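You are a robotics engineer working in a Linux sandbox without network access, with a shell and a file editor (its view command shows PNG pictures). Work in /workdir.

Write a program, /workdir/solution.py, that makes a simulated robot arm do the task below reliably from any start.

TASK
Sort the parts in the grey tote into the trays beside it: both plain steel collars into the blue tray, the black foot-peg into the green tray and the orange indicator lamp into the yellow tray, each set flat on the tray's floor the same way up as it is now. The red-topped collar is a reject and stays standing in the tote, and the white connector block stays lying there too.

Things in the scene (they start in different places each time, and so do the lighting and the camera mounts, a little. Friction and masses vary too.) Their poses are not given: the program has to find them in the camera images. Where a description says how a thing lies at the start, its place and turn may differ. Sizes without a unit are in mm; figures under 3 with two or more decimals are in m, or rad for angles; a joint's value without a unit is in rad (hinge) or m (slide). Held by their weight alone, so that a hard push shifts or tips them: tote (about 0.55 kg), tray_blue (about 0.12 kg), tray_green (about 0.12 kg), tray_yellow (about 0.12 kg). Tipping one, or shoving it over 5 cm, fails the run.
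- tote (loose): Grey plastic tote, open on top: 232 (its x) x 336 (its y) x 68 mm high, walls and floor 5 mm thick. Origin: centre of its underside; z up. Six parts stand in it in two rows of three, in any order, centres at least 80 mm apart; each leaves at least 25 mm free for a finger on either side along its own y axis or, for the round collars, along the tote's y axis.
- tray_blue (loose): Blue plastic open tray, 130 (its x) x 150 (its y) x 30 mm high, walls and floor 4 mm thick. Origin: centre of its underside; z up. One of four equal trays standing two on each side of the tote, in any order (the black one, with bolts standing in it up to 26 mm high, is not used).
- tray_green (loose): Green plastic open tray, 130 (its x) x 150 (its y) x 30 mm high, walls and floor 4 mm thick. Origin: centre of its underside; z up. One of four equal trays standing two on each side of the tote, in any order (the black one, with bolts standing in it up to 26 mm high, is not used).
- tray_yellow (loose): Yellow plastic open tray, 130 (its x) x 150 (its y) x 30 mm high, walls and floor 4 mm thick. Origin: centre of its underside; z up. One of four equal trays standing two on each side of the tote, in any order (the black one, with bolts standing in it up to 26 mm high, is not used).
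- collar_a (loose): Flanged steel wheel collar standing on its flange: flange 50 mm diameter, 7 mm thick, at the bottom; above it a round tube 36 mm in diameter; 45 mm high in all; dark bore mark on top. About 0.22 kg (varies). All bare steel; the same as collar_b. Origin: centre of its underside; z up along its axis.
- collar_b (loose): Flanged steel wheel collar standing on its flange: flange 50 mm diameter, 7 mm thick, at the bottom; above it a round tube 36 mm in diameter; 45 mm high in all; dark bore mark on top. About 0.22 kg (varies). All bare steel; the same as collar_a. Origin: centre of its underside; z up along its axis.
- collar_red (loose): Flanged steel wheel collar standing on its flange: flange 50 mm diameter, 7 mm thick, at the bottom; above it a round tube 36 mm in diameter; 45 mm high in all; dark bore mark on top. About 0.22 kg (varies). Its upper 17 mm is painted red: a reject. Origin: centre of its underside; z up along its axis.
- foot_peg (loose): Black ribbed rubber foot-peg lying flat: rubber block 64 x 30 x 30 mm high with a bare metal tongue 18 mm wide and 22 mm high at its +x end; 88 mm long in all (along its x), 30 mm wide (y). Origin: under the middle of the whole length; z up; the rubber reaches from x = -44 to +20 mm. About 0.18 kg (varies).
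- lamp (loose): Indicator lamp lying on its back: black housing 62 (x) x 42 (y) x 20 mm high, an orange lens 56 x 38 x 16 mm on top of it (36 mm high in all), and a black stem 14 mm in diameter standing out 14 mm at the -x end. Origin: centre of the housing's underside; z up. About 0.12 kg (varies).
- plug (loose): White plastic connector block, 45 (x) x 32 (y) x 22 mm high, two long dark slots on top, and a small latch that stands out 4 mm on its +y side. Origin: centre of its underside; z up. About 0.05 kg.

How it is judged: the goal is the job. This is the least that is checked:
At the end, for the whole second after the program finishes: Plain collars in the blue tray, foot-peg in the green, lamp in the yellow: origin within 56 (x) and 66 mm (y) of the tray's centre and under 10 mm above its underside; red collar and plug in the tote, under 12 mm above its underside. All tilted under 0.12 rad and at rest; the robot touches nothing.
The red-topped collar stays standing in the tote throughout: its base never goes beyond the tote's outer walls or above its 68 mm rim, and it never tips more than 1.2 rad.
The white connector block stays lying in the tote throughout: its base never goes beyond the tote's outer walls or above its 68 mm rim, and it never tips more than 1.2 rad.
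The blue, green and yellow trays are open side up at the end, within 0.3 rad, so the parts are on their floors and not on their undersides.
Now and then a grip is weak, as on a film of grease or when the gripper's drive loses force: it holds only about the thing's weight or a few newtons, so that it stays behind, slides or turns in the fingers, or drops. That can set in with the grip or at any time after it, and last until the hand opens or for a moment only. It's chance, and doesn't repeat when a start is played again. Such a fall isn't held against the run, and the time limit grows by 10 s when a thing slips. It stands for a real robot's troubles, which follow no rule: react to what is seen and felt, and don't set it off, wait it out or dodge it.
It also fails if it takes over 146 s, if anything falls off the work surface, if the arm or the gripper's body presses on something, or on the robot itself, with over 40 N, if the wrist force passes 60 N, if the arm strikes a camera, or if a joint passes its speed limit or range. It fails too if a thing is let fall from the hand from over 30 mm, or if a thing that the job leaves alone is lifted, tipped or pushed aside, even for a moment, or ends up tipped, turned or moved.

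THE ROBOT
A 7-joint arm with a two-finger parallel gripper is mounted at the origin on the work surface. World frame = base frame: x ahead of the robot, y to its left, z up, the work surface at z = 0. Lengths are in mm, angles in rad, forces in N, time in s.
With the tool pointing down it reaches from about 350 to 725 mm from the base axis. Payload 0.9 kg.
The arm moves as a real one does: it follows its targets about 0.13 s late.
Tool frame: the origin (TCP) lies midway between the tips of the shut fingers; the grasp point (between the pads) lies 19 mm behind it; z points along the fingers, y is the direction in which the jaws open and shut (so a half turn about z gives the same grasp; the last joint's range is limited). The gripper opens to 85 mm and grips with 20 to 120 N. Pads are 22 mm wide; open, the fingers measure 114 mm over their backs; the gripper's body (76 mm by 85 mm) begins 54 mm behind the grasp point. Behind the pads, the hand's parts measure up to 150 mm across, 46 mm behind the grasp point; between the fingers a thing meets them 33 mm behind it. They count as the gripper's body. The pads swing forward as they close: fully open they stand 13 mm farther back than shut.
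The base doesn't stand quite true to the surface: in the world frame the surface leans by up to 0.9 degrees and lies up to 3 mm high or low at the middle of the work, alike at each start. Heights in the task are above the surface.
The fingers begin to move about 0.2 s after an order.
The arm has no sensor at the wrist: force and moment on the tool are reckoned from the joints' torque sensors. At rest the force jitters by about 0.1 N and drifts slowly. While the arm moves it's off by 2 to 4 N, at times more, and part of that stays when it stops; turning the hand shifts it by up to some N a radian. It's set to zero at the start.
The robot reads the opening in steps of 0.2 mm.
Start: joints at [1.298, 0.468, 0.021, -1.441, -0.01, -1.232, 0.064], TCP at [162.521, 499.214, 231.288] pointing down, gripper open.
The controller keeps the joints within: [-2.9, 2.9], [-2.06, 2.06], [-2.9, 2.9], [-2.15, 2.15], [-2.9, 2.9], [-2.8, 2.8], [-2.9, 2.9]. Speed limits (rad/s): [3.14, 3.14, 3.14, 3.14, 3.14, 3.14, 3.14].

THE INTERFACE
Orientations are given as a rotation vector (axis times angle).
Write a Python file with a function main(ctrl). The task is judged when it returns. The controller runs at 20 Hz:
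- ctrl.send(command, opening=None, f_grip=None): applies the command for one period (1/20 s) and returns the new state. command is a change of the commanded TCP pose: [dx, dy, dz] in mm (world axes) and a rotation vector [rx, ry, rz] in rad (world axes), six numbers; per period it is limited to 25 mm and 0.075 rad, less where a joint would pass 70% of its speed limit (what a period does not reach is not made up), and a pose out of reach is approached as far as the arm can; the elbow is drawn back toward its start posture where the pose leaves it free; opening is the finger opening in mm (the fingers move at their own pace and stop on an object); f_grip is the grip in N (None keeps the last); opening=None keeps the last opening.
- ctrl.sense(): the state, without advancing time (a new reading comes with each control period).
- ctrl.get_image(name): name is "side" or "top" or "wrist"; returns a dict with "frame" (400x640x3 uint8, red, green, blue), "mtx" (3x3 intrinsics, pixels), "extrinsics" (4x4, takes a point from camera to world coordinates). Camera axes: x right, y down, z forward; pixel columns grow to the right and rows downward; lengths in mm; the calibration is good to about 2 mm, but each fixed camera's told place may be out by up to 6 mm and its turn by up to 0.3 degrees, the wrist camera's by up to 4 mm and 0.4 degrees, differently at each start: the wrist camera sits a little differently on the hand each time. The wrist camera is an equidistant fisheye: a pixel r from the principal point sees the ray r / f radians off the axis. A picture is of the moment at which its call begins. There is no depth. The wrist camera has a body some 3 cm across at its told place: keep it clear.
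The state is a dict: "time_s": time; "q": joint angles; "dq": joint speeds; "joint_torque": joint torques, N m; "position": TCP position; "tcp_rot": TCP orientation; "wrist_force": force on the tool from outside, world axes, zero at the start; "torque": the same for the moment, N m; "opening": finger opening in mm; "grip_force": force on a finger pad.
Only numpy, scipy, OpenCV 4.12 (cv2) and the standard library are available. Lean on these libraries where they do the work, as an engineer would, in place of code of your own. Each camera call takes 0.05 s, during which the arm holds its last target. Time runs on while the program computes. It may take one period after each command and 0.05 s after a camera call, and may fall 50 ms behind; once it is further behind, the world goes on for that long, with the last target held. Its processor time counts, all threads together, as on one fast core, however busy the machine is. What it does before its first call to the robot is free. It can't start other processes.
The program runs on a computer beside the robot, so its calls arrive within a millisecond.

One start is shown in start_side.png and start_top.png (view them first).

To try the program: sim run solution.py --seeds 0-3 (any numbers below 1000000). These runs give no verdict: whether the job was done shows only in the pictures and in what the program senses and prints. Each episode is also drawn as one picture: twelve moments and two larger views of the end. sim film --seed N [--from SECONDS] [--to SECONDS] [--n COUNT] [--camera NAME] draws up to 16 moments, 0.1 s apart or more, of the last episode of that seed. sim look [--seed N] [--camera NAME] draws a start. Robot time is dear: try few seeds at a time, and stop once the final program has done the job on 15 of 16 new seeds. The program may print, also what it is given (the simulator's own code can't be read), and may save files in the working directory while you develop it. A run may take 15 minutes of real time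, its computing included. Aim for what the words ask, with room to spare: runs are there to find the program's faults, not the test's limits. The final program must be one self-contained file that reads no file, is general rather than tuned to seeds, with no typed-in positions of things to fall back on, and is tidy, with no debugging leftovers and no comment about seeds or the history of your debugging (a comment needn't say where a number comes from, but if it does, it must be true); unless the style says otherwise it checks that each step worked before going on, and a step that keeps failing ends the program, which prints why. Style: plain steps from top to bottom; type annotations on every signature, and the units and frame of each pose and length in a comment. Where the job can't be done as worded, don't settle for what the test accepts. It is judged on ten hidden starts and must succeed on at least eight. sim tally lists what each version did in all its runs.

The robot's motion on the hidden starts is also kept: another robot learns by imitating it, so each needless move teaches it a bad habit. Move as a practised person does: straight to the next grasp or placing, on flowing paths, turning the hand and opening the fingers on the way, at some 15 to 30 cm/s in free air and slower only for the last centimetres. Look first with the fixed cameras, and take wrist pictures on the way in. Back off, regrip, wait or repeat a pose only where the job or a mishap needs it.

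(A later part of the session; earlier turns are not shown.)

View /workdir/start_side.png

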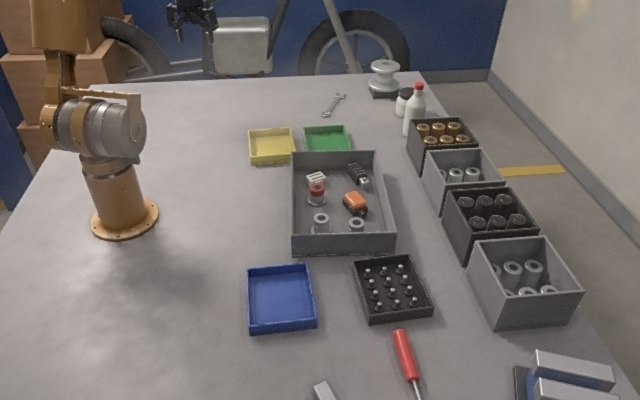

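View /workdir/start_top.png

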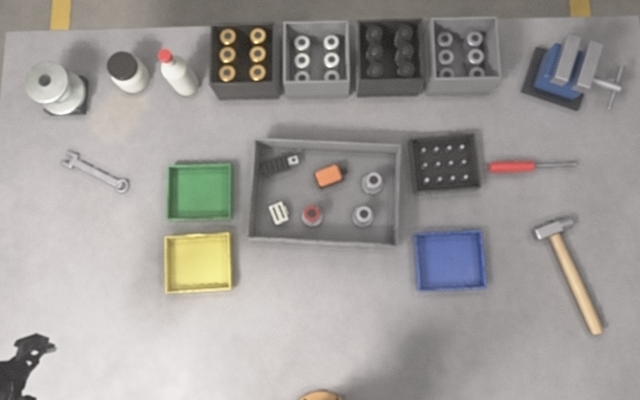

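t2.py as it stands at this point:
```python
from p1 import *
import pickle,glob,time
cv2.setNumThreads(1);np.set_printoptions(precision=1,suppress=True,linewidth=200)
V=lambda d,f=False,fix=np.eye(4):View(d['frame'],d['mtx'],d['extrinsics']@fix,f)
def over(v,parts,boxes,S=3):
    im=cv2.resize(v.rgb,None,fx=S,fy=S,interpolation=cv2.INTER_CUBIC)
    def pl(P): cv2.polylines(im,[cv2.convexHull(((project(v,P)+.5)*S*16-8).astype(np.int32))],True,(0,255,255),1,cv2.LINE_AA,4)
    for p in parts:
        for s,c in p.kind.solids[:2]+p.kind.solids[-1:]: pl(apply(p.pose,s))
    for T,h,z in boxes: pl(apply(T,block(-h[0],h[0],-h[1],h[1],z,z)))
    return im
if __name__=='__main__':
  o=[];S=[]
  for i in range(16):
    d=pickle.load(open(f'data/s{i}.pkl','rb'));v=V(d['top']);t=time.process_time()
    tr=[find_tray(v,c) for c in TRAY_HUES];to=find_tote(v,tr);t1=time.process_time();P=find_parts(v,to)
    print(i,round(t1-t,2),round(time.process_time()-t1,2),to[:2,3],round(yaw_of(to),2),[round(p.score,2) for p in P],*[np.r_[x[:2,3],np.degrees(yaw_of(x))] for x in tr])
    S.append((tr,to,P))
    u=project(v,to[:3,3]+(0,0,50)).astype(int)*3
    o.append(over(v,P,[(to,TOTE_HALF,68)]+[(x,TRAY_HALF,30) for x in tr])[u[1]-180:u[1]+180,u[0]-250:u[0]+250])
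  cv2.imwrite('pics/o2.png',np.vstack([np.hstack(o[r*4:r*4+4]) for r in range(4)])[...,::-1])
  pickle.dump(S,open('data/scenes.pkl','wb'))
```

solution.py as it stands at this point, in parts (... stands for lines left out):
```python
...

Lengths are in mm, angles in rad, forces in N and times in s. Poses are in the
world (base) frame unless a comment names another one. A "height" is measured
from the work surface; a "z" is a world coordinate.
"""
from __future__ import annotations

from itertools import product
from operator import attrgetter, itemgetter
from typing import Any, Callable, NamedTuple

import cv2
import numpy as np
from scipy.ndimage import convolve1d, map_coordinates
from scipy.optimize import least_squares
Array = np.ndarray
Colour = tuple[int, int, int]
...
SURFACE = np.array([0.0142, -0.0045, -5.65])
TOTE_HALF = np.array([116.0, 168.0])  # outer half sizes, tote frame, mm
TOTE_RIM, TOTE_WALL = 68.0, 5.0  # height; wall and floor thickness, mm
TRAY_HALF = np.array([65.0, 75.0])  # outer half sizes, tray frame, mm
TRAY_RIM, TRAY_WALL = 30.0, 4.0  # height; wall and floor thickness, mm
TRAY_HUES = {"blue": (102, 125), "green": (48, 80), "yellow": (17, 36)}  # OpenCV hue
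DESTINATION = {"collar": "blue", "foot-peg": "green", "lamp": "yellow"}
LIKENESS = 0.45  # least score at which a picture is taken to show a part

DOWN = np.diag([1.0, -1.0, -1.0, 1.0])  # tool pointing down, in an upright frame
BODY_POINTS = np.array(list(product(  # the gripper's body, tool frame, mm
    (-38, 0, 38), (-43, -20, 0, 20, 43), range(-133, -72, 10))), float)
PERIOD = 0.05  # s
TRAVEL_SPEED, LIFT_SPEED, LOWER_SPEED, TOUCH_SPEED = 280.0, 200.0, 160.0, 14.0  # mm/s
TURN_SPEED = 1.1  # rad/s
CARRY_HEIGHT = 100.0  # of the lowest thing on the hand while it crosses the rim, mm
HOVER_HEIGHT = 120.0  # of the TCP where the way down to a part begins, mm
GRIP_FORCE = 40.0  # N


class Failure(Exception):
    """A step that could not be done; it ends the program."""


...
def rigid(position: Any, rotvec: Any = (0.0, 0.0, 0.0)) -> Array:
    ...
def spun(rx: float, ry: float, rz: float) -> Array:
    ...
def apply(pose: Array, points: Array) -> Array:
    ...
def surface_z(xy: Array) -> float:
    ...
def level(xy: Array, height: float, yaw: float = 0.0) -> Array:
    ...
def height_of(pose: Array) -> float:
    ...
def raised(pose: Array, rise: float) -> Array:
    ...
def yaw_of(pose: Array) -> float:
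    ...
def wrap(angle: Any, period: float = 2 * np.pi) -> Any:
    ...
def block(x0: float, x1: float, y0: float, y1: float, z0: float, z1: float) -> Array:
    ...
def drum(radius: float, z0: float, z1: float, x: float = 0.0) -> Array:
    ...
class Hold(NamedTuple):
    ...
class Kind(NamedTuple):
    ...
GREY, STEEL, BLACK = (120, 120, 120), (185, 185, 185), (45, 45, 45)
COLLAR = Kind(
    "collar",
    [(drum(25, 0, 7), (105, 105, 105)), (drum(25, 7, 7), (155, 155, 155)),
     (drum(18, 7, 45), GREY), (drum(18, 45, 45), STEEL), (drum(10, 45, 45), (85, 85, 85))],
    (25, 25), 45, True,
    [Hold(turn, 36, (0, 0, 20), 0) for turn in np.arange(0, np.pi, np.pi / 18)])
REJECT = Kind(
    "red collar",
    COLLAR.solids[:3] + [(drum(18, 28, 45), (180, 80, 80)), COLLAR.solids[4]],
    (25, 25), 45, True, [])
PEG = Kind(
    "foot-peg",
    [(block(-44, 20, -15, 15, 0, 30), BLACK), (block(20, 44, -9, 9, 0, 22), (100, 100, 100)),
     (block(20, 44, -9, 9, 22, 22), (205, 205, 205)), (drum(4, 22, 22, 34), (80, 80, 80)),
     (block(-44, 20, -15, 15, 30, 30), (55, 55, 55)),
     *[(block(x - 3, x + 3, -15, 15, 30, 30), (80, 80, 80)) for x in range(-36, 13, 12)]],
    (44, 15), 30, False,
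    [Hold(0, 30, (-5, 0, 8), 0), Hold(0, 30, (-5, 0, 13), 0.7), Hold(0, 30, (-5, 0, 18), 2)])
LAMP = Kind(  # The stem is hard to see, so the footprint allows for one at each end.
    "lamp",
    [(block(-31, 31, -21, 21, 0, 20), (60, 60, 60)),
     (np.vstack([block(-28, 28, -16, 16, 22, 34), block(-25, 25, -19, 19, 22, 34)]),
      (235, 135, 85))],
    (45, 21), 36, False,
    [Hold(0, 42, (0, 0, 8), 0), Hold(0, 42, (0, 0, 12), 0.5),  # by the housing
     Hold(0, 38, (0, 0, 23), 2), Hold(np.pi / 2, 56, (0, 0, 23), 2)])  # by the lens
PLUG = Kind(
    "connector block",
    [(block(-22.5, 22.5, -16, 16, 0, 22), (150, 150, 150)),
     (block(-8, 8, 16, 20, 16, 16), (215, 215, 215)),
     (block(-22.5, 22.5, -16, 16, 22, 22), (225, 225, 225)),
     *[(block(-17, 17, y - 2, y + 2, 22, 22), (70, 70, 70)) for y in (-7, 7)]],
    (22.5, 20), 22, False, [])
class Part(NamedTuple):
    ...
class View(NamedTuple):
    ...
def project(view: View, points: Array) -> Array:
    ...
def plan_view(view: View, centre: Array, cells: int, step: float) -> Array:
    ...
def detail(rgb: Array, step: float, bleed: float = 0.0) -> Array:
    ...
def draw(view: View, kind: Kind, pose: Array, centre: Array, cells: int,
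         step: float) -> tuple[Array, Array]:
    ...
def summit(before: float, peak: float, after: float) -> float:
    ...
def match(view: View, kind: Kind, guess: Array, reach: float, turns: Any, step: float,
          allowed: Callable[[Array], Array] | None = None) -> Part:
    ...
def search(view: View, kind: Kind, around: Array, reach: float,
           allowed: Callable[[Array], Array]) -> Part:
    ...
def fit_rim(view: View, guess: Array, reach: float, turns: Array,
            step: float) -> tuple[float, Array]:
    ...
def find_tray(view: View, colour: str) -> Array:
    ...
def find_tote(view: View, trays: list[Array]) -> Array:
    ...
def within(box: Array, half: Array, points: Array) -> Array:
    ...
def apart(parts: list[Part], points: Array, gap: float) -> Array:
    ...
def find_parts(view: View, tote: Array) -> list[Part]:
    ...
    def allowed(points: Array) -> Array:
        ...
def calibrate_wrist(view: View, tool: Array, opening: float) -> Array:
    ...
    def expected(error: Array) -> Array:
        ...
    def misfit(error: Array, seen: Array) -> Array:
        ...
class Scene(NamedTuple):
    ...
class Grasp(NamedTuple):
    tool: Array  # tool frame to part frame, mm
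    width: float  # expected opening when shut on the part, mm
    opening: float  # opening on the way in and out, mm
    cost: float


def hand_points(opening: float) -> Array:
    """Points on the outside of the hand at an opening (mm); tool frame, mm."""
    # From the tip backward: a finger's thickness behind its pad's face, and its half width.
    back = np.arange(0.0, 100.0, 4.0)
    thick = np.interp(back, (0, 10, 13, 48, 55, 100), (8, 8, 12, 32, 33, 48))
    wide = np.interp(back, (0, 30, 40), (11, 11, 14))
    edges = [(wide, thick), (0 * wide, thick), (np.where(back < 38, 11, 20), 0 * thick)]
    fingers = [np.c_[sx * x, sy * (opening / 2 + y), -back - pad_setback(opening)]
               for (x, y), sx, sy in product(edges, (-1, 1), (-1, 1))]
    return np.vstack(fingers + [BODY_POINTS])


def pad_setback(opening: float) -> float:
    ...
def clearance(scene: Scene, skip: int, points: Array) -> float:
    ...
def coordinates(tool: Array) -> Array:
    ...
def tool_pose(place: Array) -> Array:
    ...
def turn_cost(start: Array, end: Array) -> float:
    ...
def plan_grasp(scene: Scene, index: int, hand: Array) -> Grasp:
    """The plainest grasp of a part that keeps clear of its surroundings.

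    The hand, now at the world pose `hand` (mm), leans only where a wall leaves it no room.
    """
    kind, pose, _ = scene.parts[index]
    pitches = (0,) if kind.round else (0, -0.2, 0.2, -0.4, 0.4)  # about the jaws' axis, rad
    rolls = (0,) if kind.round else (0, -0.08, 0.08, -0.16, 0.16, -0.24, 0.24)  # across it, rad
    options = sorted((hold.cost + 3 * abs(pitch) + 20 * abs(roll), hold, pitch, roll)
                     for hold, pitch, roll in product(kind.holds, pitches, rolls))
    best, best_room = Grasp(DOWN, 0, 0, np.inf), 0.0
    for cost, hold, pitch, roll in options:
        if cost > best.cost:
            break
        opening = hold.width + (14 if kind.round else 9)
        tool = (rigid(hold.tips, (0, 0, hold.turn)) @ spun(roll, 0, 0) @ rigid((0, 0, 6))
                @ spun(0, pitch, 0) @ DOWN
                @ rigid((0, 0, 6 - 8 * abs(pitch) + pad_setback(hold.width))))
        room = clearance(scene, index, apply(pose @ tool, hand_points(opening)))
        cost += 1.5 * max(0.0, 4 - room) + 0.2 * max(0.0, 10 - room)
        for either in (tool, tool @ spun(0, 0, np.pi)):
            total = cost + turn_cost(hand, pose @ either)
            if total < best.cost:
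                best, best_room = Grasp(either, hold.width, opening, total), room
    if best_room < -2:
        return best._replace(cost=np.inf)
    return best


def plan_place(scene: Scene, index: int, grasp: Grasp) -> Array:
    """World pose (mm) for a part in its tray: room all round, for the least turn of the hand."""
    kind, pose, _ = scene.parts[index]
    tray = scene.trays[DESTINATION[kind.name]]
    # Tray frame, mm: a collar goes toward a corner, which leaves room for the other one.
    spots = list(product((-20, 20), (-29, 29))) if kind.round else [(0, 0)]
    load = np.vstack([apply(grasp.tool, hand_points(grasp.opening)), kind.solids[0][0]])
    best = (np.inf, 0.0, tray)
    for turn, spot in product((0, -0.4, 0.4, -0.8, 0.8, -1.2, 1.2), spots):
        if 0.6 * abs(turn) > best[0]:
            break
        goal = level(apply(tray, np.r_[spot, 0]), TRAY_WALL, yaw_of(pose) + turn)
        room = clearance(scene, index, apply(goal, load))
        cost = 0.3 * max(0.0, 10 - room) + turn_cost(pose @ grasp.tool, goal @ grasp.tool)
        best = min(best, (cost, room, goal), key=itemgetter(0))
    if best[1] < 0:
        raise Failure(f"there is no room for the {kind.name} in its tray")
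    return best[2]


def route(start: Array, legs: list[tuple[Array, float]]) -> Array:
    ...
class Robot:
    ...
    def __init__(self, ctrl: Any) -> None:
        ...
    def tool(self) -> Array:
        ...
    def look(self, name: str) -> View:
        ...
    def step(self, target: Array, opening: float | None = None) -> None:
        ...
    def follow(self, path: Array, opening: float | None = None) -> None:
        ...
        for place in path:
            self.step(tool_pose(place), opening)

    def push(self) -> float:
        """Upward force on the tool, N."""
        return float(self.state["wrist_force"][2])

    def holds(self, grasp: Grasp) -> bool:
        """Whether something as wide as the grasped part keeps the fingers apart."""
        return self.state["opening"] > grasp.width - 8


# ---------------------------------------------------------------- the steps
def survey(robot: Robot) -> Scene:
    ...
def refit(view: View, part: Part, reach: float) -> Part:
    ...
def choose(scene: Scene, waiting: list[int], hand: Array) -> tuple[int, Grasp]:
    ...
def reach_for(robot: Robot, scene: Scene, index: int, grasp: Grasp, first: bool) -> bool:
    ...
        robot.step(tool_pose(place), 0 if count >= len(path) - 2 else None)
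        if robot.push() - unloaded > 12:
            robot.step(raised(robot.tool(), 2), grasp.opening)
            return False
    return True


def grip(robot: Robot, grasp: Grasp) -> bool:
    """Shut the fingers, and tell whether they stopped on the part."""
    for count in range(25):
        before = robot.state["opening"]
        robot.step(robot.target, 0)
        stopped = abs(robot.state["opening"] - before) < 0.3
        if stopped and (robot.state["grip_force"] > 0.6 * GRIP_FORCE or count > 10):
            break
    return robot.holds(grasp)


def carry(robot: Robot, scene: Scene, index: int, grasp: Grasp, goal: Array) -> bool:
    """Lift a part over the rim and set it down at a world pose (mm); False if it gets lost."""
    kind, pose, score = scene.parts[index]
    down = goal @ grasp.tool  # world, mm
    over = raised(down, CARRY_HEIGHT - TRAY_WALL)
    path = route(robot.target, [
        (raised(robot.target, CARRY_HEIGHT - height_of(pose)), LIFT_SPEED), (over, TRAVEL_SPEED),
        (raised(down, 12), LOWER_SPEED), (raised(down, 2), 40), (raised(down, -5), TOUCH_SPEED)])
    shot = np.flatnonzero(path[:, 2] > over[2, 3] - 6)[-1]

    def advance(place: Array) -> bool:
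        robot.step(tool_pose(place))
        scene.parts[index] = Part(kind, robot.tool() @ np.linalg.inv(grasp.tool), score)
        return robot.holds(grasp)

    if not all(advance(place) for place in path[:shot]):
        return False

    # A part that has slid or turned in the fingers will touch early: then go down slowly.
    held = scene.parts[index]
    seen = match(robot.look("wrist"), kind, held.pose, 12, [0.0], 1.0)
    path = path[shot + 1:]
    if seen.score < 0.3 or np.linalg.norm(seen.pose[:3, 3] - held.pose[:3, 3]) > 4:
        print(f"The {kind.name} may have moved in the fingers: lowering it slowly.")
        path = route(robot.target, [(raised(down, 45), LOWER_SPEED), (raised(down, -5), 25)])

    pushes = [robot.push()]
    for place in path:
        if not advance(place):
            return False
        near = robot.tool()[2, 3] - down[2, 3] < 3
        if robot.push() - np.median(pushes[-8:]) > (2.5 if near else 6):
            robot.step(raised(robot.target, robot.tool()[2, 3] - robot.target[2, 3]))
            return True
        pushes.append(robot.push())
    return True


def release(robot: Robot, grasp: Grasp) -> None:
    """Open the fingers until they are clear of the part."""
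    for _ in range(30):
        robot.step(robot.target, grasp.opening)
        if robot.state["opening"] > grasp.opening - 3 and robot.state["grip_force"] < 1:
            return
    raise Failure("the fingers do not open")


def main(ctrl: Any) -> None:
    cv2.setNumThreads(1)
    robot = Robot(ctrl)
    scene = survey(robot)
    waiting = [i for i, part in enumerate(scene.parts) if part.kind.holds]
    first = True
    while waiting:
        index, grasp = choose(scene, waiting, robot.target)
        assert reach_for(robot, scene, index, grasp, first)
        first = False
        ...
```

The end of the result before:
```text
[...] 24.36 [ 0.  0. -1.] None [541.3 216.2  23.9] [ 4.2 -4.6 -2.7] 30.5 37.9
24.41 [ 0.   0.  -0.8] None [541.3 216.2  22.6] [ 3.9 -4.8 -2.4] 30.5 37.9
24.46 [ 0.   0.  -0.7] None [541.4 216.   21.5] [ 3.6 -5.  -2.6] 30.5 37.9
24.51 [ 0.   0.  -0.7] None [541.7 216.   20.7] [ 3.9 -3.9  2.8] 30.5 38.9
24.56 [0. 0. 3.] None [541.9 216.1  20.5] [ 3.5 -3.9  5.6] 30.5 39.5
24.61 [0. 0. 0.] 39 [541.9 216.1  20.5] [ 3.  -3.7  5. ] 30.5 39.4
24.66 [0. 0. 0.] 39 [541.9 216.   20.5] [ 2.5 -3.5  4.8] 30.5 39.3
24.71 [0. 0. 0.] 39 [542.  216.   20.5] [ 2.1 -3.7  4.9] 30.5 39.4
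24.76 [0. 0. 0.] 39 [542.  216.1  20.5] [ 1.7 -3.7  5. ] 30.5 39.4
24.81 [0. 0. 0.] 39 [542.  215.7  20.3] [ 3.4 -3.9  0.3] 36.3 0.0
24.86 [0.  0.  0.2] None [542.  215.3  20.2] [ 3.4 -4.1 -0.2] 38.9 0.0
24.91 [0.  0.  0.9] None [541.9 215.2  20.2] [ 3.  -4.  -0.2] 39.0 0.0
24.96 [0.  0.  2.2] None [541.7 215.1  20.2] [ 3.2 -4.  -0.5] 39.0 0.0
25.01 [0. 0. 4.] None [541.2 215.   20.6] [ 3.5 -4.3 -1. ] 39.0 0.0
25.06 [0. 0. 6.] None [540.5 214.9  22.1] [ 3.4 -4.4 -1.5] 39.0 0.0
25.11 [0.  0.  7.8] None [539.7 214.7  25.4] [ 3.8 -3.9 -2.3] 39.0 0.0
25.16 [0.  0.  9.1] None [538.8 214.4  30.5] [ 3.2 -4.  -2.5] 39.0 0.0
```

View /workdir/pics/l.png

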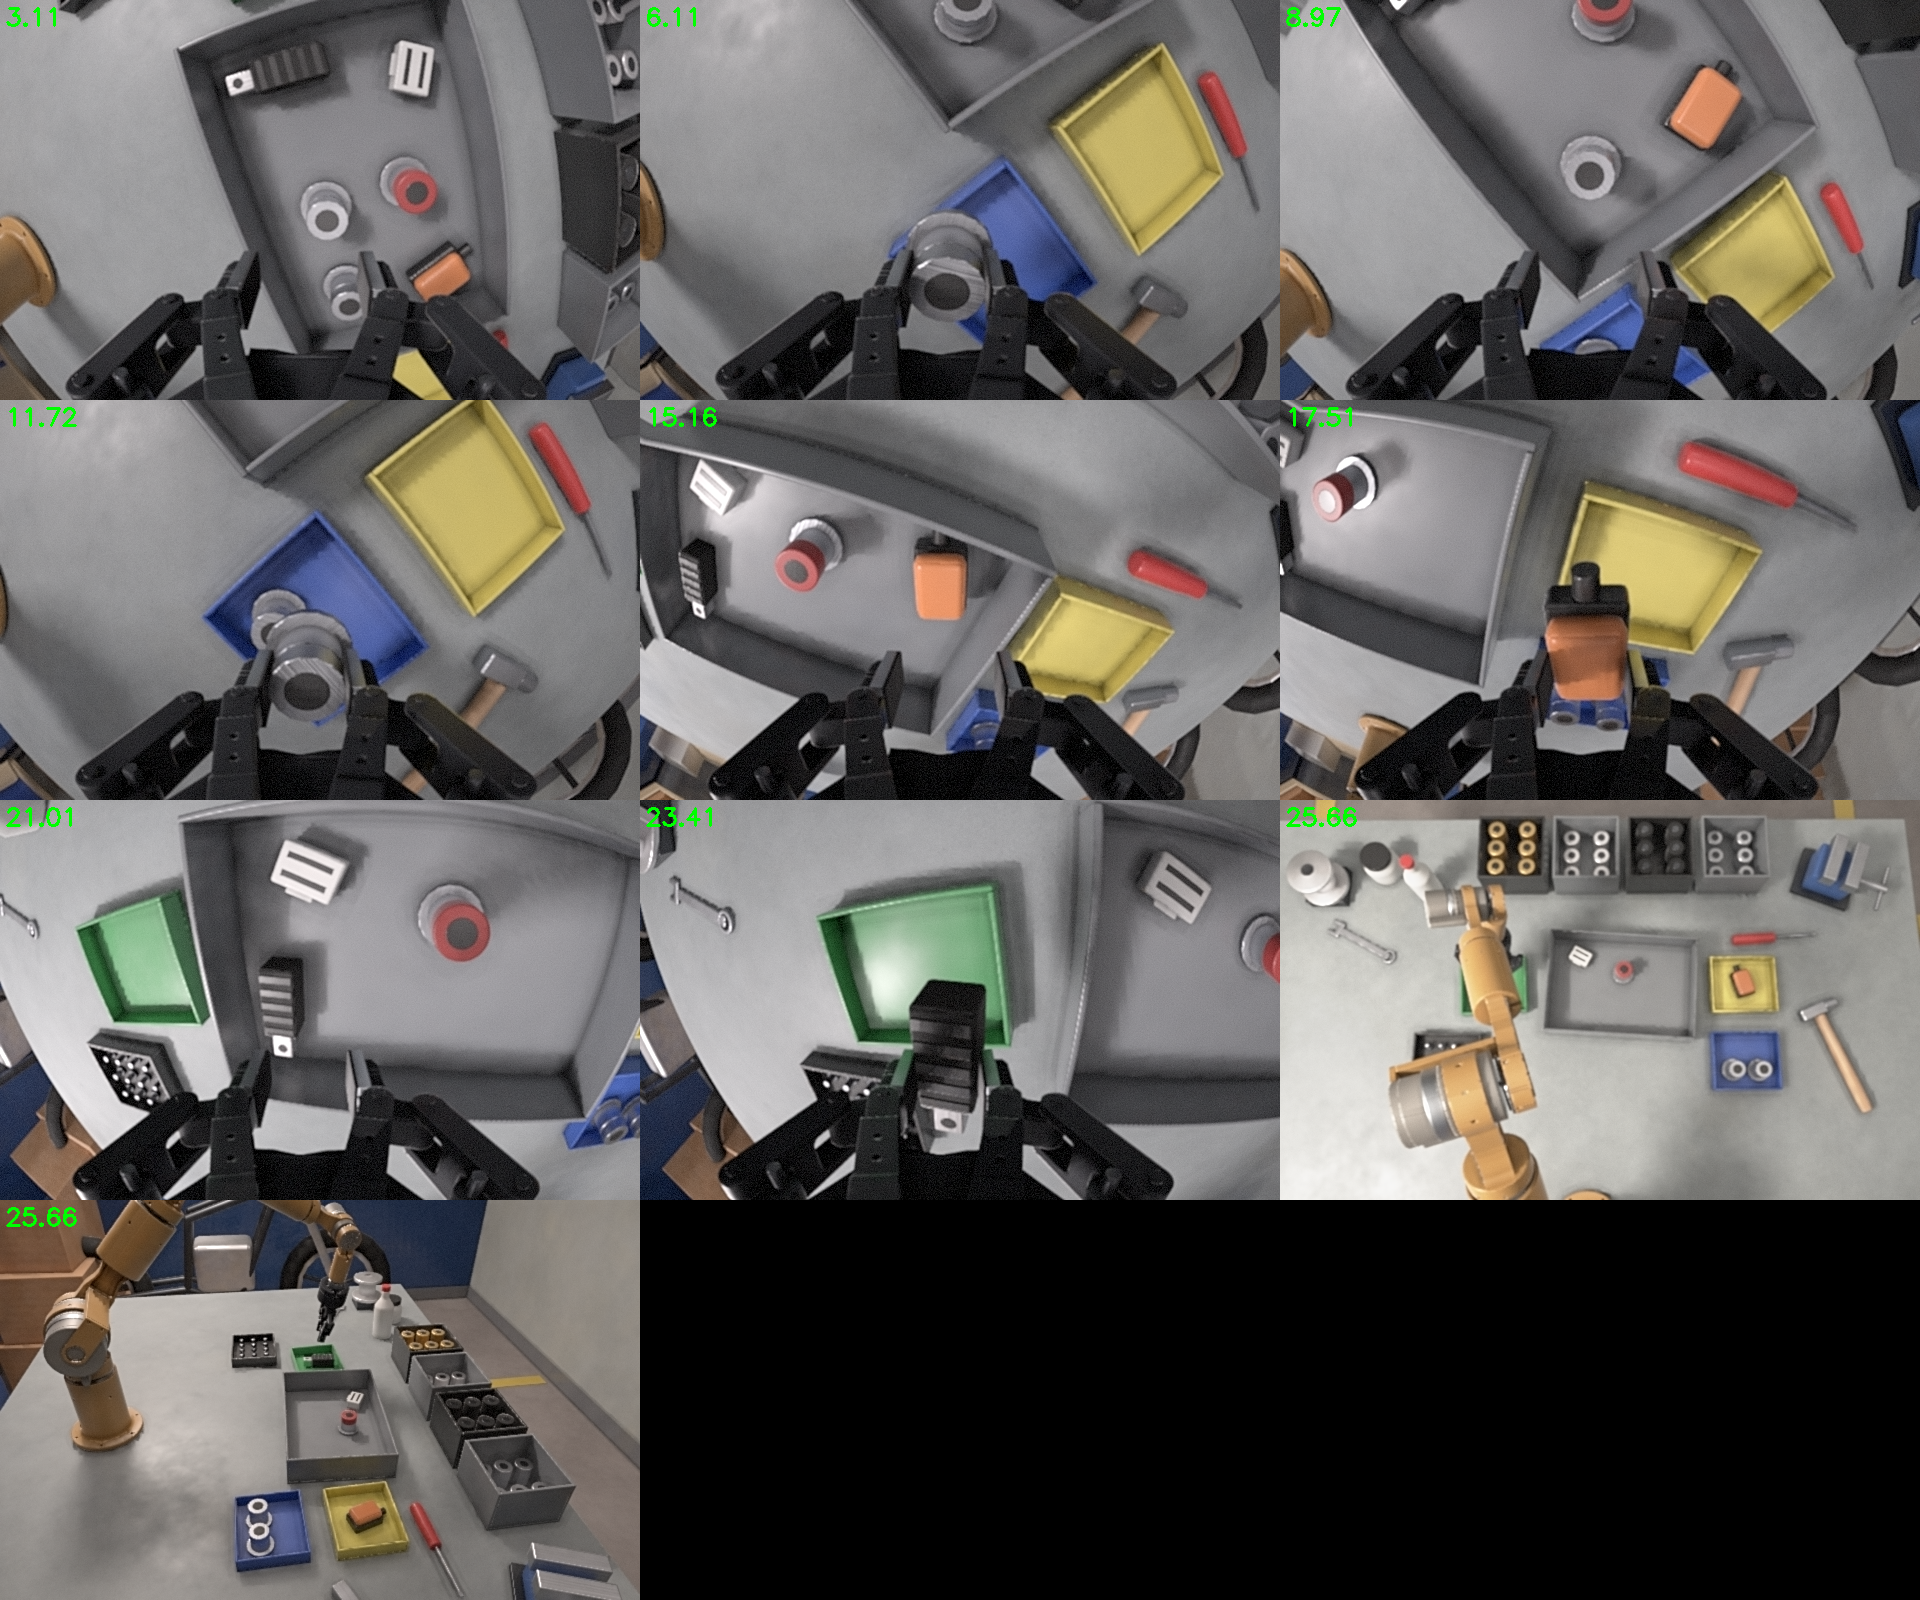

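```bash
cd /workdir; cat > t4.py <<'E'
from t2 import *
L=pickle.load(open('data/run_286624.pkl','rb'))['log'][::6]
import itertools
def fk(q,p,sg):
    T=rigid((0,0,p[0]),(0,0,q[0]))@spun(0,q[1],0)@rigid((0,0,p[1]),(0,0,sg[0]*q[2]))@rigid((p[4],0,0),(0,-q[3],0))@rigid((p[5],0,p[2]),(0,0,sg[1]*q[4]))@spun(0,-q[5],0)@rigid((0,0,p[3]));return T[:3,3]
for sg in itertools.product((1,-1),repeat=2):
    r=least_squares(lambda p:np.concatenate([fk(s['q'],p,sg)-s['position'] for _,_,s in L]),[300,400,400,300,0,0]);print(sg,r.x,r.fun.std())
o=[]
for i in (1,3,9,12):
    d=pickle.load(open(f'data/s{i}.pkl','rb'));r=[]
    for z in (5,110):
      for n in('top','side'):
        p=plan_view(V(d[n]),np.array([750,100,z]),240,2)[140:340].copy()
        for x in(700,750,800): p[100+(x-750)//2,::3]=(0,255,255)
        r.append(p)
    o.append(np.hstack(r))
cv2.imwrite('pics/o3.png',np.vstack(o)[...,::-1])
E
python3 t4.py
```

View /workdir/pics/o3.png

```text
(1, 1) [269.8 431.6 361.5 286.4  -3.7  19.2] 14.092047039429657
(1, -1) [  -2.4  245.6  322.1 -135.1  105.1  -37.1] 26.14247698106155
(-1, 1) [-392.7  519.5  184.4   77.4 -136.6 -242.1] 55.38065109385997
(-1, -1) [-654.8  332.2  147.6 -341.2  -25.8 -294.2] 45.85687777092151
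```

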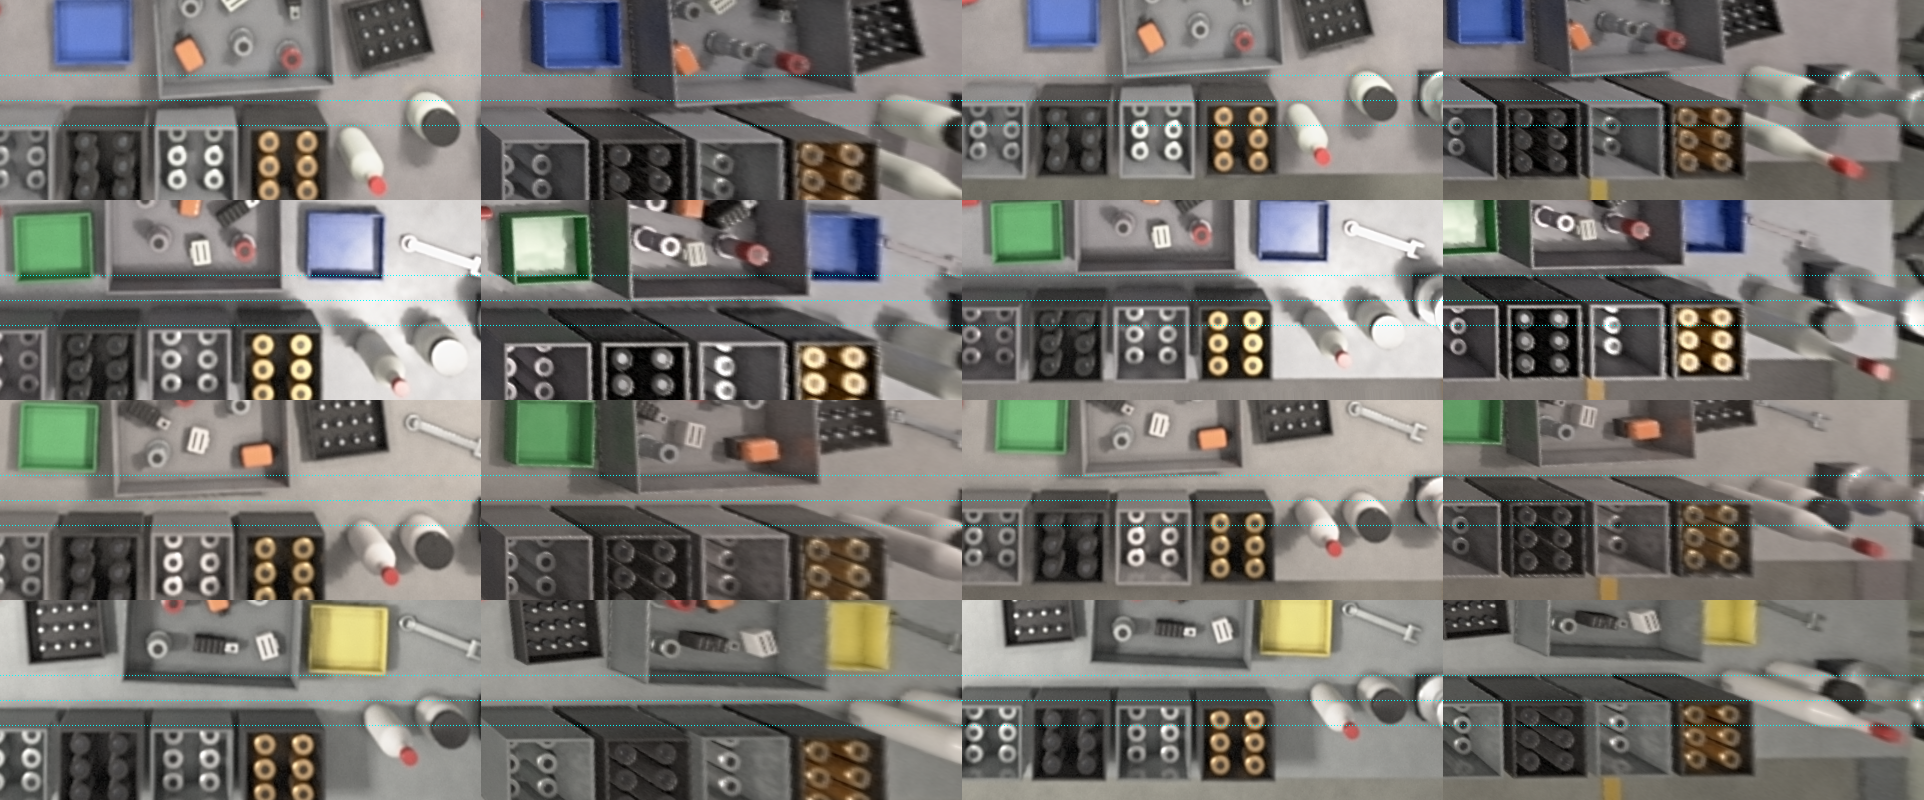

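```bash
cd /workdir; cat > ed.py <<'E'
s=open('solution.py').read()
def swap(name,new):
    global s
    a=s.index('def '+name+'(');b=s.find('\n\n\n',a)
    s=s[:a]+new.strip('\n')+(s[b:] if b>0 else '\n')
def rep(a,b):
    global s
    assert a in s,a
    s=s.replace(a,b)
def save():
    open('solution.py','w').write(s);open('dbg.py','w').write(s+open('dbg_tail.py').read())
E
cat >> dbg_tail.py <<'E'
_wrap('find_again',lambda r,ro,sc,i,*a:f"{sc.parts[i].kind.name} {sc.parts[i].score:.2f} {sc.parts[i].pose[:3,3]} up{sc.parts[i].pose[2,:3]}")
E
python3 - <<'E'
from ed import *
swap('turn_cost','''
def awkwardness(start: Array, end: Array) -> float:
    """Cost of taking the hand from one world pose (mm) to another.

    It counts the turn, the nearness of the arm's limits, and the camera's swinging out
    beyond the work area, where tall things stand.
    """
    heading = coordinates(end)[5]
    twist = abs(heading - np.arctan2(end[1, 3], end[0, 3]))
    wrist, camera = np.linalg.norm(apply(end, WRIST_AND_CAMERA)[:, :2], axis=1)
    beyond = max(0.0, REACH[0] + 30 - wrist, wrist - REACH[1] + 15, (camera - REACH[1]) / 3)
    return 0.6 * abs(heading - coordinates(start)[5]) + 10 * max(0.0, twist - 1.9) + beyond / 5
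''')
rep('turn_cost','awkwardness')
rep('PERIOD = 0.05','''WRIST_AND_CAMERA = np.array([(0.0, 0.0, -290.0), (77.0, 9.0, -143.0)])  # tool frame, mm
REACH = (350.0, 725.0)  # from the base axis, mm
PERIOD = 0.05''')
rep("160.0, 14.0","160.0, 10.0");rep("GRIP_FORCE = 40.0  # N","GRIP_FORCE = 35.0  # N\nATTEMPTS = 4  # at any one part");rep("CARRY_HEIGHT = 100.0","CARRY_HEIGHT = 96.0")
rep("(0, -0.4, 0.4, -0.8, 0.8, -1.2, 1.2), spots","sorted(np.arange(-6, 7) * 0.35, key=abs), spots")
rep("0.3 * max(0.0, 10 - room) + awk","0.25 * max(0.0, 14 - room) + awk")
rep('''        room = clearance(scene, index, apply(pose @ tool, hand_points(opening)))
        cost += 1.5 * max(0.0, 4 - room) + 0.2 * max(0.0, 10 - room)
        for either in (tool, tool @ spun(0, 0, np.pi)):
            total = cost + awkwardness(hand, pose @ either)
            if total < best.cost:
                best, best_room = Grasp(either, hold.width, opening, total), room
    if best_room < -2:
        return best._replace(cost=np.inf)
    return best''','''        cost, tool = min(((cost + awkwardness(hand, pose @ either), either)
                          for either in (tool, tool @ spun(0, 0, np.pi))), key=itemgetter(0))
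        if cost > best.cost:
            continue
        room = clearance(scene, index, apply(pose @ tool, hand_points(opening)))
        cost += 1.5 * max(0.0, 4 - room) + 0.2 * max(0.0, 10 - room)
        if cost < best.cost and room > -2:  # the hand's outline is on the generous side
            best = Grasp(tool, hold.width, opening, cost)
    return best''')
rep("best, best_room = Grasp(DOWN, 0, 0, np.inf), 0.0","best = Grasp(DOWN, 0, 0, np.inf)")
rep("def hand_points","@cache\ndef hand_points");rep("from itertools","from functools import cache\nfrom itertools")
swap('grip','''
def grip(robot: Robot, grasp: Grasp) -> bool:
    """Shut the fingers, and tell whether they hold the part firmly."""
    for _ in range(16):
        robot.step(robot.target, 0)
        if robot.grips_firmly():
            return abs(robot.state["opening"] - grasp.width) < 6
    return False
''')
rep('''    def holds(self''','''    def grips_firmly(self) -> bool:
        """Whether the pads press with most of the force asked for."""
        return self.state["grip_force"] > 0.5 * GRIP_FORCE

    def holds(self''')
swap('carry','''
def carry(robot: Robot, scene: Scene, index: int, grasp: Grasp, goal: Array) -> bool:
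    """Lift a part over the rim and set it down at a world pose (mm).

    True if it was seen square in the fingers and then touched down at the floor's height.
    """
    kind, pose, score = scene.parts[index]
    start, down = robot.target, goal @ grasp.tool  # tool poses, world, mm
    over = raised(down, CARRY_HEIGHT - TRAY_WALL)
    path = route(start, [
        (raised(start, CARRY_HEIGHT - height_of(pose)), LIFT_SPEED), (over, TRAVEL_SPEED),
        (raised(down, 14), LOWER_SPEED), (raised(down, 2.5), 45), (raised(down, -5), TOUCH_SPEED)])
    shot = np.flatnonzero(path[:, 2] > over[2, 3] - 6)[-1]
    for place in path[:shot]:
        robot.step(tool_pose(place))
        scene.parts[index] = Part(kind, robot.tool() @ np.linalg.inv(grasp.tool), score)
        if not robot.holds(grasp):
            print(f"The {kind.name} has slipped out of the fingers.")
            return False
        if not robot.grips_firmly() and np.linalg.norm(place[:2] - start[:2, 3]) < 2:
            print(f"The grip on the {kind.name} has gone weak: putting it back.")
            touch_down(robot, grasp, route(robot.tool(), [(raised(start, 0), FEEL_SPEED)]))
            return False

    # A part that has slid or turned in the fingers will touch early: then go down slowly.
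    held = scene.parts[index]
    seen = match(robot.look("wrist"), kind, held.pose, 12, [0.0], 1.0)
    square = seen.score > 0.3 and np.linalg.norm(seen.pose[:3, 3] - held.pose[:3, 3]) < 4
    path = path[shot + 1:]  # the picture took one period
    if not square:
        print(f"The {kind.name} may have moved in the fingers: lowering it slowly.")
        path = route(robot.target, [(raised(down, 45), LOWER_SPEED),
                                    (raised(down, -5), FEEL_SPEED)])
    touched = touch_down(robot, grasp, path)
    scene.parts[index] = Part(kind, goal, score)
    return square and touched and abs(robot.tool()[2, 3] - down[2, 3]) < 4


def touch_down(robot: Robot, grasp: Grasp, path: Array) -> bool:
    """Lower the held part along rows of tool coordinates until it is felt to touch."""
    pushes = [robot.push()]
    for place in path:
        robot.step(tool_pose(place))
        if not robot.holds(grasp):
            return False
        near = robot.tool()[2, 3] - path[-1, 2] < 9
        if robot.push() - np.median(pushes[-8:]) > (2.5 if near else 5):
            robot.step(raised(robot.target, robot.tool()[2, 3] - robot.target[2, 3]))
            return True
        pushes.append(robot.push())
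    return False
''')
rep("raised(start, 0)","start")
rep("TRAVEL_SPEED, LIFT_SPEED, LOWER_SPEED, TOUCH_SPEED = 280.0, 200.0, 160.0, 10.0  # mm/s","TRAVEL_SPEED, LIFT_SPEED, LOWER_SPEED = 280.0, 200.0, 160.0  # in free air, mm/s\nFEEL_SPEED, TOUCH_SPEED = 25.0, 10.0  # where a touch is possible, and where it is due, mm/s")
swap('main','''
def floor_height(scene: Scene, point: Array) -> float:
    """Height (mm) of whatever floor is under a world point (mm)."""
    if within(scene.tote, TOTE_HALF, point):
        return TOTE_WALL
    return TRAY_WALL * any(within(tray, TRAY_HALF, point) for tray in scene.trays.values())


def find_again(robot: Robot, scene: Scene, index: int) -> None:
    """After a mishap, look down from over where a part was last, and note where things are now."""
    kind, last, _ = scene.parts[index]
    vantage = level(last[:2, 3], 150, coordinates(robot.target)[5]) @ rigid((-25, 0, 0)) @ DOWN
    clear = raised(robot.target, max(0.0, CARRY_HEIGHT - height_of(robot.target)))
    robot.follow(route(robot.target, [(clear, LIFT_SPEED), (vantage, LIFT_SPEED)]))
    view = robot.look("wrist")
    others = scene.parts[:index] + scene.parts[index + 1:]

    def allowed(points: Array) -> Array:
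        return apart(others, points, 30)

    found = search(view, kind, level(last[:2, 3], TRAY_WALL), 130, allowed)
    spot = found.pose[:3, 3]
    found = refit(view, found._replace(pose=level(spot, floor_height(scene, spot), yaw_of(found.pose))), 8)
    if found.score < LIKENESS:
        raise Failure(f"the {kind.name} is not to be seen the right way up")
    scene.parts[index] = found


def is_sorted(scene: Scene, index: int) -> bool:
    """Whether a part stands in its tray."""
    kind, pose, _ = scene.parts[index]
    return bool(within(scene.trays[DESTINATION[kind.name]], TRAY_HALF - 15, pose[:3, 3]))


def sort_parts(robot: Robot) -> None:
    """Survey the scene, then take the parts to their trays one by one."""
    scene = survey(robot)
    attempts = {index: 0 for index, part in enumerate(scene.parts) if part.kind.holds}
    first = True
    while attempts:
        index, grasp = choose(scene, list(attempts), robot.target)
        attempts[index] += 1
        if attempts[index] > ATTEMPTS:
            raise Failure(f"{ATTEMPTS} attempts at the {scene.parts[index].kind.name} have failed")
        placed = (reach_for(robot, scene, index, grasp, first)
                  and grip(robot, grasp)
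                  and carry(robot, scene, index, grasp, plan_place(scene, index, grasp)))
        first = False
        release(robot, grasp)
        if not placed:
            find_again(robot, scene, index)
        if is_sorted(scene, index):
            del attempts[index]
    robot.follow(route(robot.target, [(raised(robot.target, 70), LIFT_SPEED)]))


def main(ctrl: Any) -> None:
    """Do the job, or say why it could not be finished."""
    cv2.setNumThreads(1)
    try:
        sort_parts(Robot(ctrl))
    except Failure as failure:
        print(f"Stopped: {failure}.")
    else:
        print("All four parts are in their trays.")
''')
save()
E
sim run dbg.py --seeds 1-7
```

```text
seed 1: ran (27.51 s, 0.46 s of it while the program computed)
  peaks (forces smoothed over 0.04 s; joint_speed as a share of its limit): {'wrist_N': 20.26, 'joint_speed': 0.29}
  printed:
    0 choose collar w36 cost0.0 z19 axis[0. 0.] room20.0 cpu0.04
    3.01 match collar 0.89 d[ 5.2 -8.3] 0.00 cpu0.01
    4.36 grip True 34.8 F36 err[0.5 0.3 0.8] [-1.3  2.2  7.6] 
    5.91 match collar 0.58 d[ 0.4 -0.1] 0.00 cpu0.01
    7.16 carry True d[0. 0. 0.] 34.8 [-1.6  1.4  7.4] 
    7.46 choose collar w36 cost0.0 z19 axis[0. 0.] room13.7 cpu0.03
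    8.66 match collar 0.89 d[-0.3 -0.6] 0.00 cpu0.01
    9.81 grip True 34.8 F36 err[0.5 0.8 1.3] [-2.5  2.  12.4] 
    11.21 match collar 0.47 d[ 0.4 -0.1] 0.00 cpu0.01
    12.41 carry True d[0. 0. 0.] 34.8 [-1.8  0.2  4.8] 
    12.71 choose foot-peg w30 cost1.0 z7 axis[0. 0.] room7.5 cpu0.02
    14.86 match foot-peg 0.75 d[-0.7 -0.5] 0.01 cpu0.02
    16.01 grip True 29.2 F37 err[0.5 0.4 1. ] [-7.6  1.3 16.9] 
    17.36 match foot-peg 0.33 d[ 0.6 -0.7] 0.00 cpu0.01
    18.56 carry True d[0. 0. 0.] 29.2 [-6.4 -1.4  9.1] 
    18.86 choose lamp w56 cost3.9 z22 axis[ -0.  -22.3] room10.6 cpu0.02
    20.96 match lamp 0.85 d[-1.  -1.2] 0.02 cpu0.02
    22.11 grip True 54.9 F40 err[0.5 0.2 0.4] [-6.1  7.1 14. ] 
    23.76 match lamp 0.58 d[-0.1 -0.7] 0.00 cpu0.01
    25.01 carry True d[0. 0. 0.] 54.9 [-5.   7.   9.5] 
    All four parts are in their trays.
    key 268839
seed 2: ran (29.2 s, 0.35 s of it while the program computed)
  peaks (forces smoothed over 0.04 s; joint_speed as a share of its limit): {'wrist_N': 23.95, 'joint_speed': 0.4}
  printed:
    0 choose collar w36 cost0.2 z19 axis[0. 0.] room10.2 cpu0.04
    2.67 match collar 0.89 d[-5.8 -1.4] 0.00 cpu0.00
    4.02 grip True 35.0 F36 err[0.5 0.4 0.9] [-1.9  1.6 17.7] 
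    5.57 match collar 0.65 d[ 0.2 -0.3] 0.00 cpu0.00
    6.82 carry True d[0. 0. 0.] 34.8 [-3.4 -1.8 14.9] 
    7.12 choose collar w36 cost0.0 z19 axis[0. 0.] room11.8 cpu0.02
    8.97 match collar 0.92 d[-0.   0.3] 0.00 cpu0.01
    10.12 grip True 34.8 F36 err[0.6 0.5 1.1] [-0.2  0.5 12.9] 
    11.72 match collar 0.62 d[ 0.4 -0. ] 0.00 cpu0.00
    12.97 carry True d[0. 0. 0.] 34.8 [-2.9 -3.1 20.5] 
    13.27 choose lamp w42 cost0.9 z6 axis[0. 0.] room18.3 cpu0.02
    15.02 match lamp 0.79 d[-0.5 -0.8] 0.03 cpu0.02
    16.22 grip True 41.0 F39 err[0.1 0.1 1. ] [-0.8  2.5 20.5] 
    The grip on the lamp has gone weak: putting it back.
    16.97 carry False d[   3.6 -272.6    3.6] 41.8 [-0.6 -0.4  1.4] 
    18.42 match lamp 0.83 d[ 0.3 -0.4] -0.00 cpu0.02
    18.42 find_again lamp 0.83 [549.3 -54.5   7.4] up[-0. -0.  1.] 
    18.42 choose lamp w42 cost0.5 z6 axis[0. 0.] room20.7 cpu0.02
    18.95 match lamp 0.81 d[0.1 0.2] 0.01 cpu0.03
    20.15 grip True 41.0 F39 err[0.6 0.3 1.1] [ 0.1  2.6 19. ] 
    21.7 match lamp 0.51 d[ 0.8 -1.6] 0.00 cpu0.00
    22.95 carry True d[0. 0. 0.] 41.0 [-2.5 -0.4  7.7] 
    23.25 choose foot-peg w30 cost4.2 z16 axis[-22.3   0. ] room5.0 cpu0.02
    25.95 match foot-peg 0.60 d[-2.3  1.2] -0.04 cpu0.02
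    Stopped: the fingers do not open.
    key 280197
seed 3: ran (28.69 s, 0.49 s of it while the program computed)
  peaks (forces smoothed over 0.04 s; joint_speed as a share of its limit): {'wrist_N': 18.12, 'joint_speed': 0.4}
  printed:
    0 choose collar w36 cost0.0 z19 axis[0. 0.] room10.9 cpu0.02
    3.44 match collar 0.86 d[-1.7  4. ] 0.00 cpu0.01
    4.79 grip True 34.8 F36 err[0.5 0.2 0.8] [-3.2  0.6 10.4] 
    6.59 match collar 0.45 d[-0.1 -0.1] 0.00 cpu0.00
    7.84 carry True d[0. 0. 0.] 34.8 [-1.8 -1.1  4.1] 
    8.14 choose foot-peg w30 cost1.6 z7 axis[0. 0.] room7.7 cpu0.01
    9.44 match foot-peg 0.77 d[-1.1 -2.1] -0.02 cpu0.02
    10.64 grip True 29.3 F34 err[0.8 0.6 1.2] [-4.   0.2 16.7] 
    12.54 match foot-peg 0.45 d[0.2 1.4] 0.00 cpu0.01
    13.74 carry True d[0. 0. 0.] 29.3 [-1.7  0.9  2.7] 
    14.04 choose collar w36 cost0.5 z19 axis[0. 0.] room13.4 cpu0.02
    15.54 match collar 0.89 d[0.  0.1] 0.00 cpu0.01
    16.69 grip True 35.0 F35 err[0.4 0.2 0.6] [-4.5  0.8 17.2] 
    18.79 match collar 0.31 d[-0.3 -0.7] 0.00 cpu0.01
    20.04 carry True d[0. 0. 0.] 34.8 [-4.9 -2.  15.4] 
    20.34 choose lamp w42 cost0.5 z6 axis[0. 0.] room24.3 cpu0.00
    22.19 match lamp 0.81 d[-1.1 -0.2] -0.02 cpu0.02
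    23.34 grip True 41.0 F38 err[0.5 0.3 1.2] [-0.2  0.2 19.1] 
    24.94 match lamp 0.41 d[-0.9  0.5] 0.00 cpu0.00
    26.19 carry True d[0. 0. 0.] 41.0 [-1.   1.7 11.4] 
    All four parts are in their trays.
    key 293213
seed 4: ran (28.25 s, 0.45 s of it while the program computed)
  peaks (forces smoothed over 0.04 s; joint_speed as a share of its limit): {'wrist_N': 23.9, 'joint_speed': 0.35}
  printed:
    0 choose collar w36 cost0.3 z19 axis[0. 0.] room12.0 cpu0.04
    2.75 match collar 0.92 d[4.  0.9] 0.00 cpu0.01
    4.1 grip True 35.0 F36 err[0.4 0.3 0.7] [-2.5  4.2 16.8] 
    5.7 match collar 0.67 d[0.2 0.1] 0.00 cpu0.00
    6.95 carry True d[0. 0. 0.] 34.8 [-1.3  0.5 12.2] 
    7.25 choose foot-peg w30 cost0.4 z7 axis[0. 0.] room25.5 cpu0.03
    9.05 match foot-peg 0.82 d[0.9 0.2] -0.00 cpu0.02
    10.25 grip True 29.3 F34 err[ 0.4 -0.1  0.9] [-4.1  7.5 23.9] 
    11.9 match foot-peg 0.48 d[-0.4 -0.1] 0.00 cpu0.00
    13.15 carry True d[0. 0. 0.] 29.2 [-1.3  5.4  8.4] 
    13.45 choose collar w36 cost0.0 z19 axis[0. 0.] room16.0 cpu0.02
    15.2 match collar 0.90 d[0.6 0.4] 0.00 cpu0.00
    16.35 grip True 34.8 F36 err[0.6 0.6 1.1] [-0.5  3.5  9.1] 
    18.1 match collar 0.71 d[ 0.9 -0. ] 0.00 cpu0.01
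    19.35 carry True d[0. 0. 0.] 34.8 [-1.7  3.4 12.4] 
    19.65 choose lamp w38 cost3.0 z23 axis[11.4  0. ] room9.3 cpu0.02
    21.25 match lamp 0.78 d[-0.1  0.4] 0.02 cpu0.02
    22.35 grip True 36.9 F40 err[0.3 1.7 1. ] [ 3.6  3.9 21.1] 
    24.55 match lamp 0.39 d[-0.8 -0.1] 0.00 cpu0.00
    25.75 carry True d[0. 0. 0.] 36.9 [3.5 4.  7.7] 
    All four parts are in their trays.
    key 269849
seed 5: ran (28.92 s, 0.47 s of it while the program computed)
  peaks (forces smoothed over 0.04 s; joint_speed as a share of its limit): {'wrist_N': 19.09, 'joint_speed': 0.26}
  printed:
    0 choose collar w36 cost0.0 z19 axis[0. 0.] room15.9 cpu0.06
    2.92 match collar 0.87 d[1.2 0.6] 0.00 cpu0.01
    4.28 grip True 34.8 F36 err[0.6 0.3 1. ] [-0.7  0.1 12.1] 
    5.67 match collar 0.47 d[ 0.5 -0.2] 0.00 cpu0.00
    6.92 carry True d[0. 0. 0.] 34.8 [-0.1 -1.1  8.2] 
    7.22 choose collar w36 cost0.2 z19 axis[0. 0.] room13.7 cpu0.04
    9.07 match collar 0.87 d[ 0.7 -0.4] 0.00 cpu0.01
    10.22 grip True 34.8 F36 err[0.5 0.2 0.8] [ 1.1  0.8 10. ] 
    12.22 match collar 0.45 d[ 0.1 -0.3] 0.00 cpu0.00
    13.53 carry True d[0. 0. 0.] 34.8 [-0.2 -2.2  4.1] 
    13.82 choose foot-peg w30 cost3.6 z9 axis[-11.4   4.5] room7.0 cpu0.04
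    15.62 match foot-peg 0.72 d[-0.1 -0.4] 0.01 cpu0.02
    16.82 grip True 29.6 F34 err[-0.   1.3  0.5] [ 0.2 -1.8 18.2] 
    19.07 match foot-peg 0.42 d[ 0.4 -0.8] 0.00 cpu0.01
    20.32 carry True d[0. 0. 0.] 29.5 [ 3.  -1.2  9.2] 
    20.62 choose lamp w56 cost3.0 z20 axis[ 0.  11.4] room8.7 cpu0.01
    22.73 match lamp 0.69 d[-1.3 -0.7] 0.02 cpu0.02
    23.88 grip True 55.1 F39 err[0.7 0.2 1.2] [ 5.  -5.4 25.7] 
    25.23 match lamp 0.42 d[-0.1  0.5] 0.00 cpu0.00
    26.43 carry True d[0. 0. 0.] 55.1 [ 2.1 -3.4 10.4] 
    All four parts are in their trays.
    key 278911
seed 6: stopped at 21.36 s: the force at the wrist passed 60 N (21.36 s, 0.46 s of it while the program computed)
  peaks (forces smoothed over 0.04 s; joint_speed as a share of its limit): {'wrist_N': 63.21, 'joint_speed': 0.28}
  printed:
    0 choose collar w36 cost0.0 z19 axis[0. 0.] room11.4 cpu0.04
    2.71 match collar 0.92 d[2.4 1.7] 0.00 cpu0.00
    4.06 grip True 34.8 F36 err[0.5 0.6 0.9] [-2.3  1.2 12.5] 
    5.41 match collar 0.64 d[0.5 0.2] 0.00 cpu0.00
    6.66 carry True d[0. 0. 0.] 34.8 [-2.4 -0.7  7.2] 
    6.96 choose collar w36 cost0.0 z19 axis[0. 0.] room12.1 cpu0.03
    9.11 match collar 0.90 d[-0.6 -0.1] 0.00 cpu0.01
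    10.26 grip True 34.8 F36 err[0.5 0.2 1.2] [-0.1  0.9 12.4] 
    12.21 match collar 0.64 d[0.7 0.2] 0.00 cpu0.00
    13.41 carry True d[0. 0. 0.] 34.8 [-1.4 -0.6  5.8] 
    13.71 choose lamp w56 cost2.4 z19 axis[0. 0.] room28.4 cpu0.02
    15.06 match lamp 0.81 d[-1.1 -0.6] 0.00 cpu0.02
    16.21 grip True 55.1 F41 err[0.6 0.1 0.7] [-0.1  0.6 25.2] 
    18.06 match lamp 0.49 d[-0.9  0. ] 0.00 cpu0.01
    19.26 carry True d[0. 0. 0.] 55.1 [ 0.2 -0.6  5.6] 
    19.56 choose foot-peg w30 cost2.8 z7 axis[ 0.  -4.6] room5.0 cpu0.01
    20.81 match foot-peg 0.64 d[-1.1 -0.4] 0.03 cpu0.02
seed 7: ran (29.23 s, 0.43 s of it while the program computed)
  peaks (forces smoothed over 0.04 s; joint_speed as a share of its limit): {'wrist_N': 17.35, 'joint_speed': 0.28}
  printed:
    0 choose collar w36 cost0.4 z19 axis[0. 0.] room13.9 cpu0.03
    2.98 match collar 0.84 d[1.5 1. ] 0.00 cpu0.01
    4.33 grip True 34.8 F36 err[0.3 0.3 0.4] [-2.4 -0.5 11.4] 
    6.43 match collar 0.42 d[0.1 1.1] 0.00 cpu0.01
    7.73 carry True d[0. 0. 0.] 34.8 [-0.2  1.1 13.3] 
    8.03 choose collar w36 cost0.3 z19 axis[0. 0.] room15.0 cpu0.02
    9.78 match collar 0.85 d[-0.5  0.3] 0.00 cpu0.00
    10.93 grip True 34.8 F36 err[0.4 0.1 0.6] [-1.3  0.3 11.5] 
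    12.68 match collar 0.55 d[0.3 0.7] 0.00 cpu0.01
    13.93 carry True d[0. 0. 0.] 35.0 [-0.1 -0.8  3.8] 
    14.23 choose foot-peg w30 cost0.2 z7 axis[0. 0.] room21.2 cpu0.01
    16.18 match foot-peg 0.79 d[-1.   0.2] 0.01 cpu0.03
    17.38 grip True 29.2 F37 err[0.6 0.2 1.1] [-1.6 -0.2 13.2] 
    18.98 match foot-peg 0.53 d[ 0.4 -0.1] 0.00 cpu0.00
    20.23 carry True d[0. 0. 0.] 29.2 [-1.3 -1.2  4.9] 
    20.53 choose lamp w56 cost2.7 z20 axis[ 0.  11.4] room10.5 cpu0.01
    22.48 match lamp 0.73 d[-0.9  0.4] -0.02 cpu0.02
    23.63 grip True 55.1 F40 err[ 0.6 -0.3  1.2] [ 1.8  3.2 24. ] 
    25.58 match lamp 0.54 d[ 0.  -0.6] 0.00 cpu0.01
    26.73 carry True d[0. 0. 0.] 55.1 [ 0.2 -0.4  9.4] 
    All four parts are in their trays.
    key 265848
seed 1 drawn, picture: /workdir/pics/film_29_1.png
seed 2 drawn, picture: /workdir/pics/film_29_2.png
seed 3 drawn, picture: /workdir/pics/film_29_3.png
seed 4 drawn, picture: /workdir/pics/film_29_4.png
seed 5 drawn, picture: /workdir/pics/film_29_5.png
seed 6 drawn, picture: /workdir/pics/film_29_6.png
seed 7 drawn, picture: /workdir/pics/film_29_7.png
7 run
```

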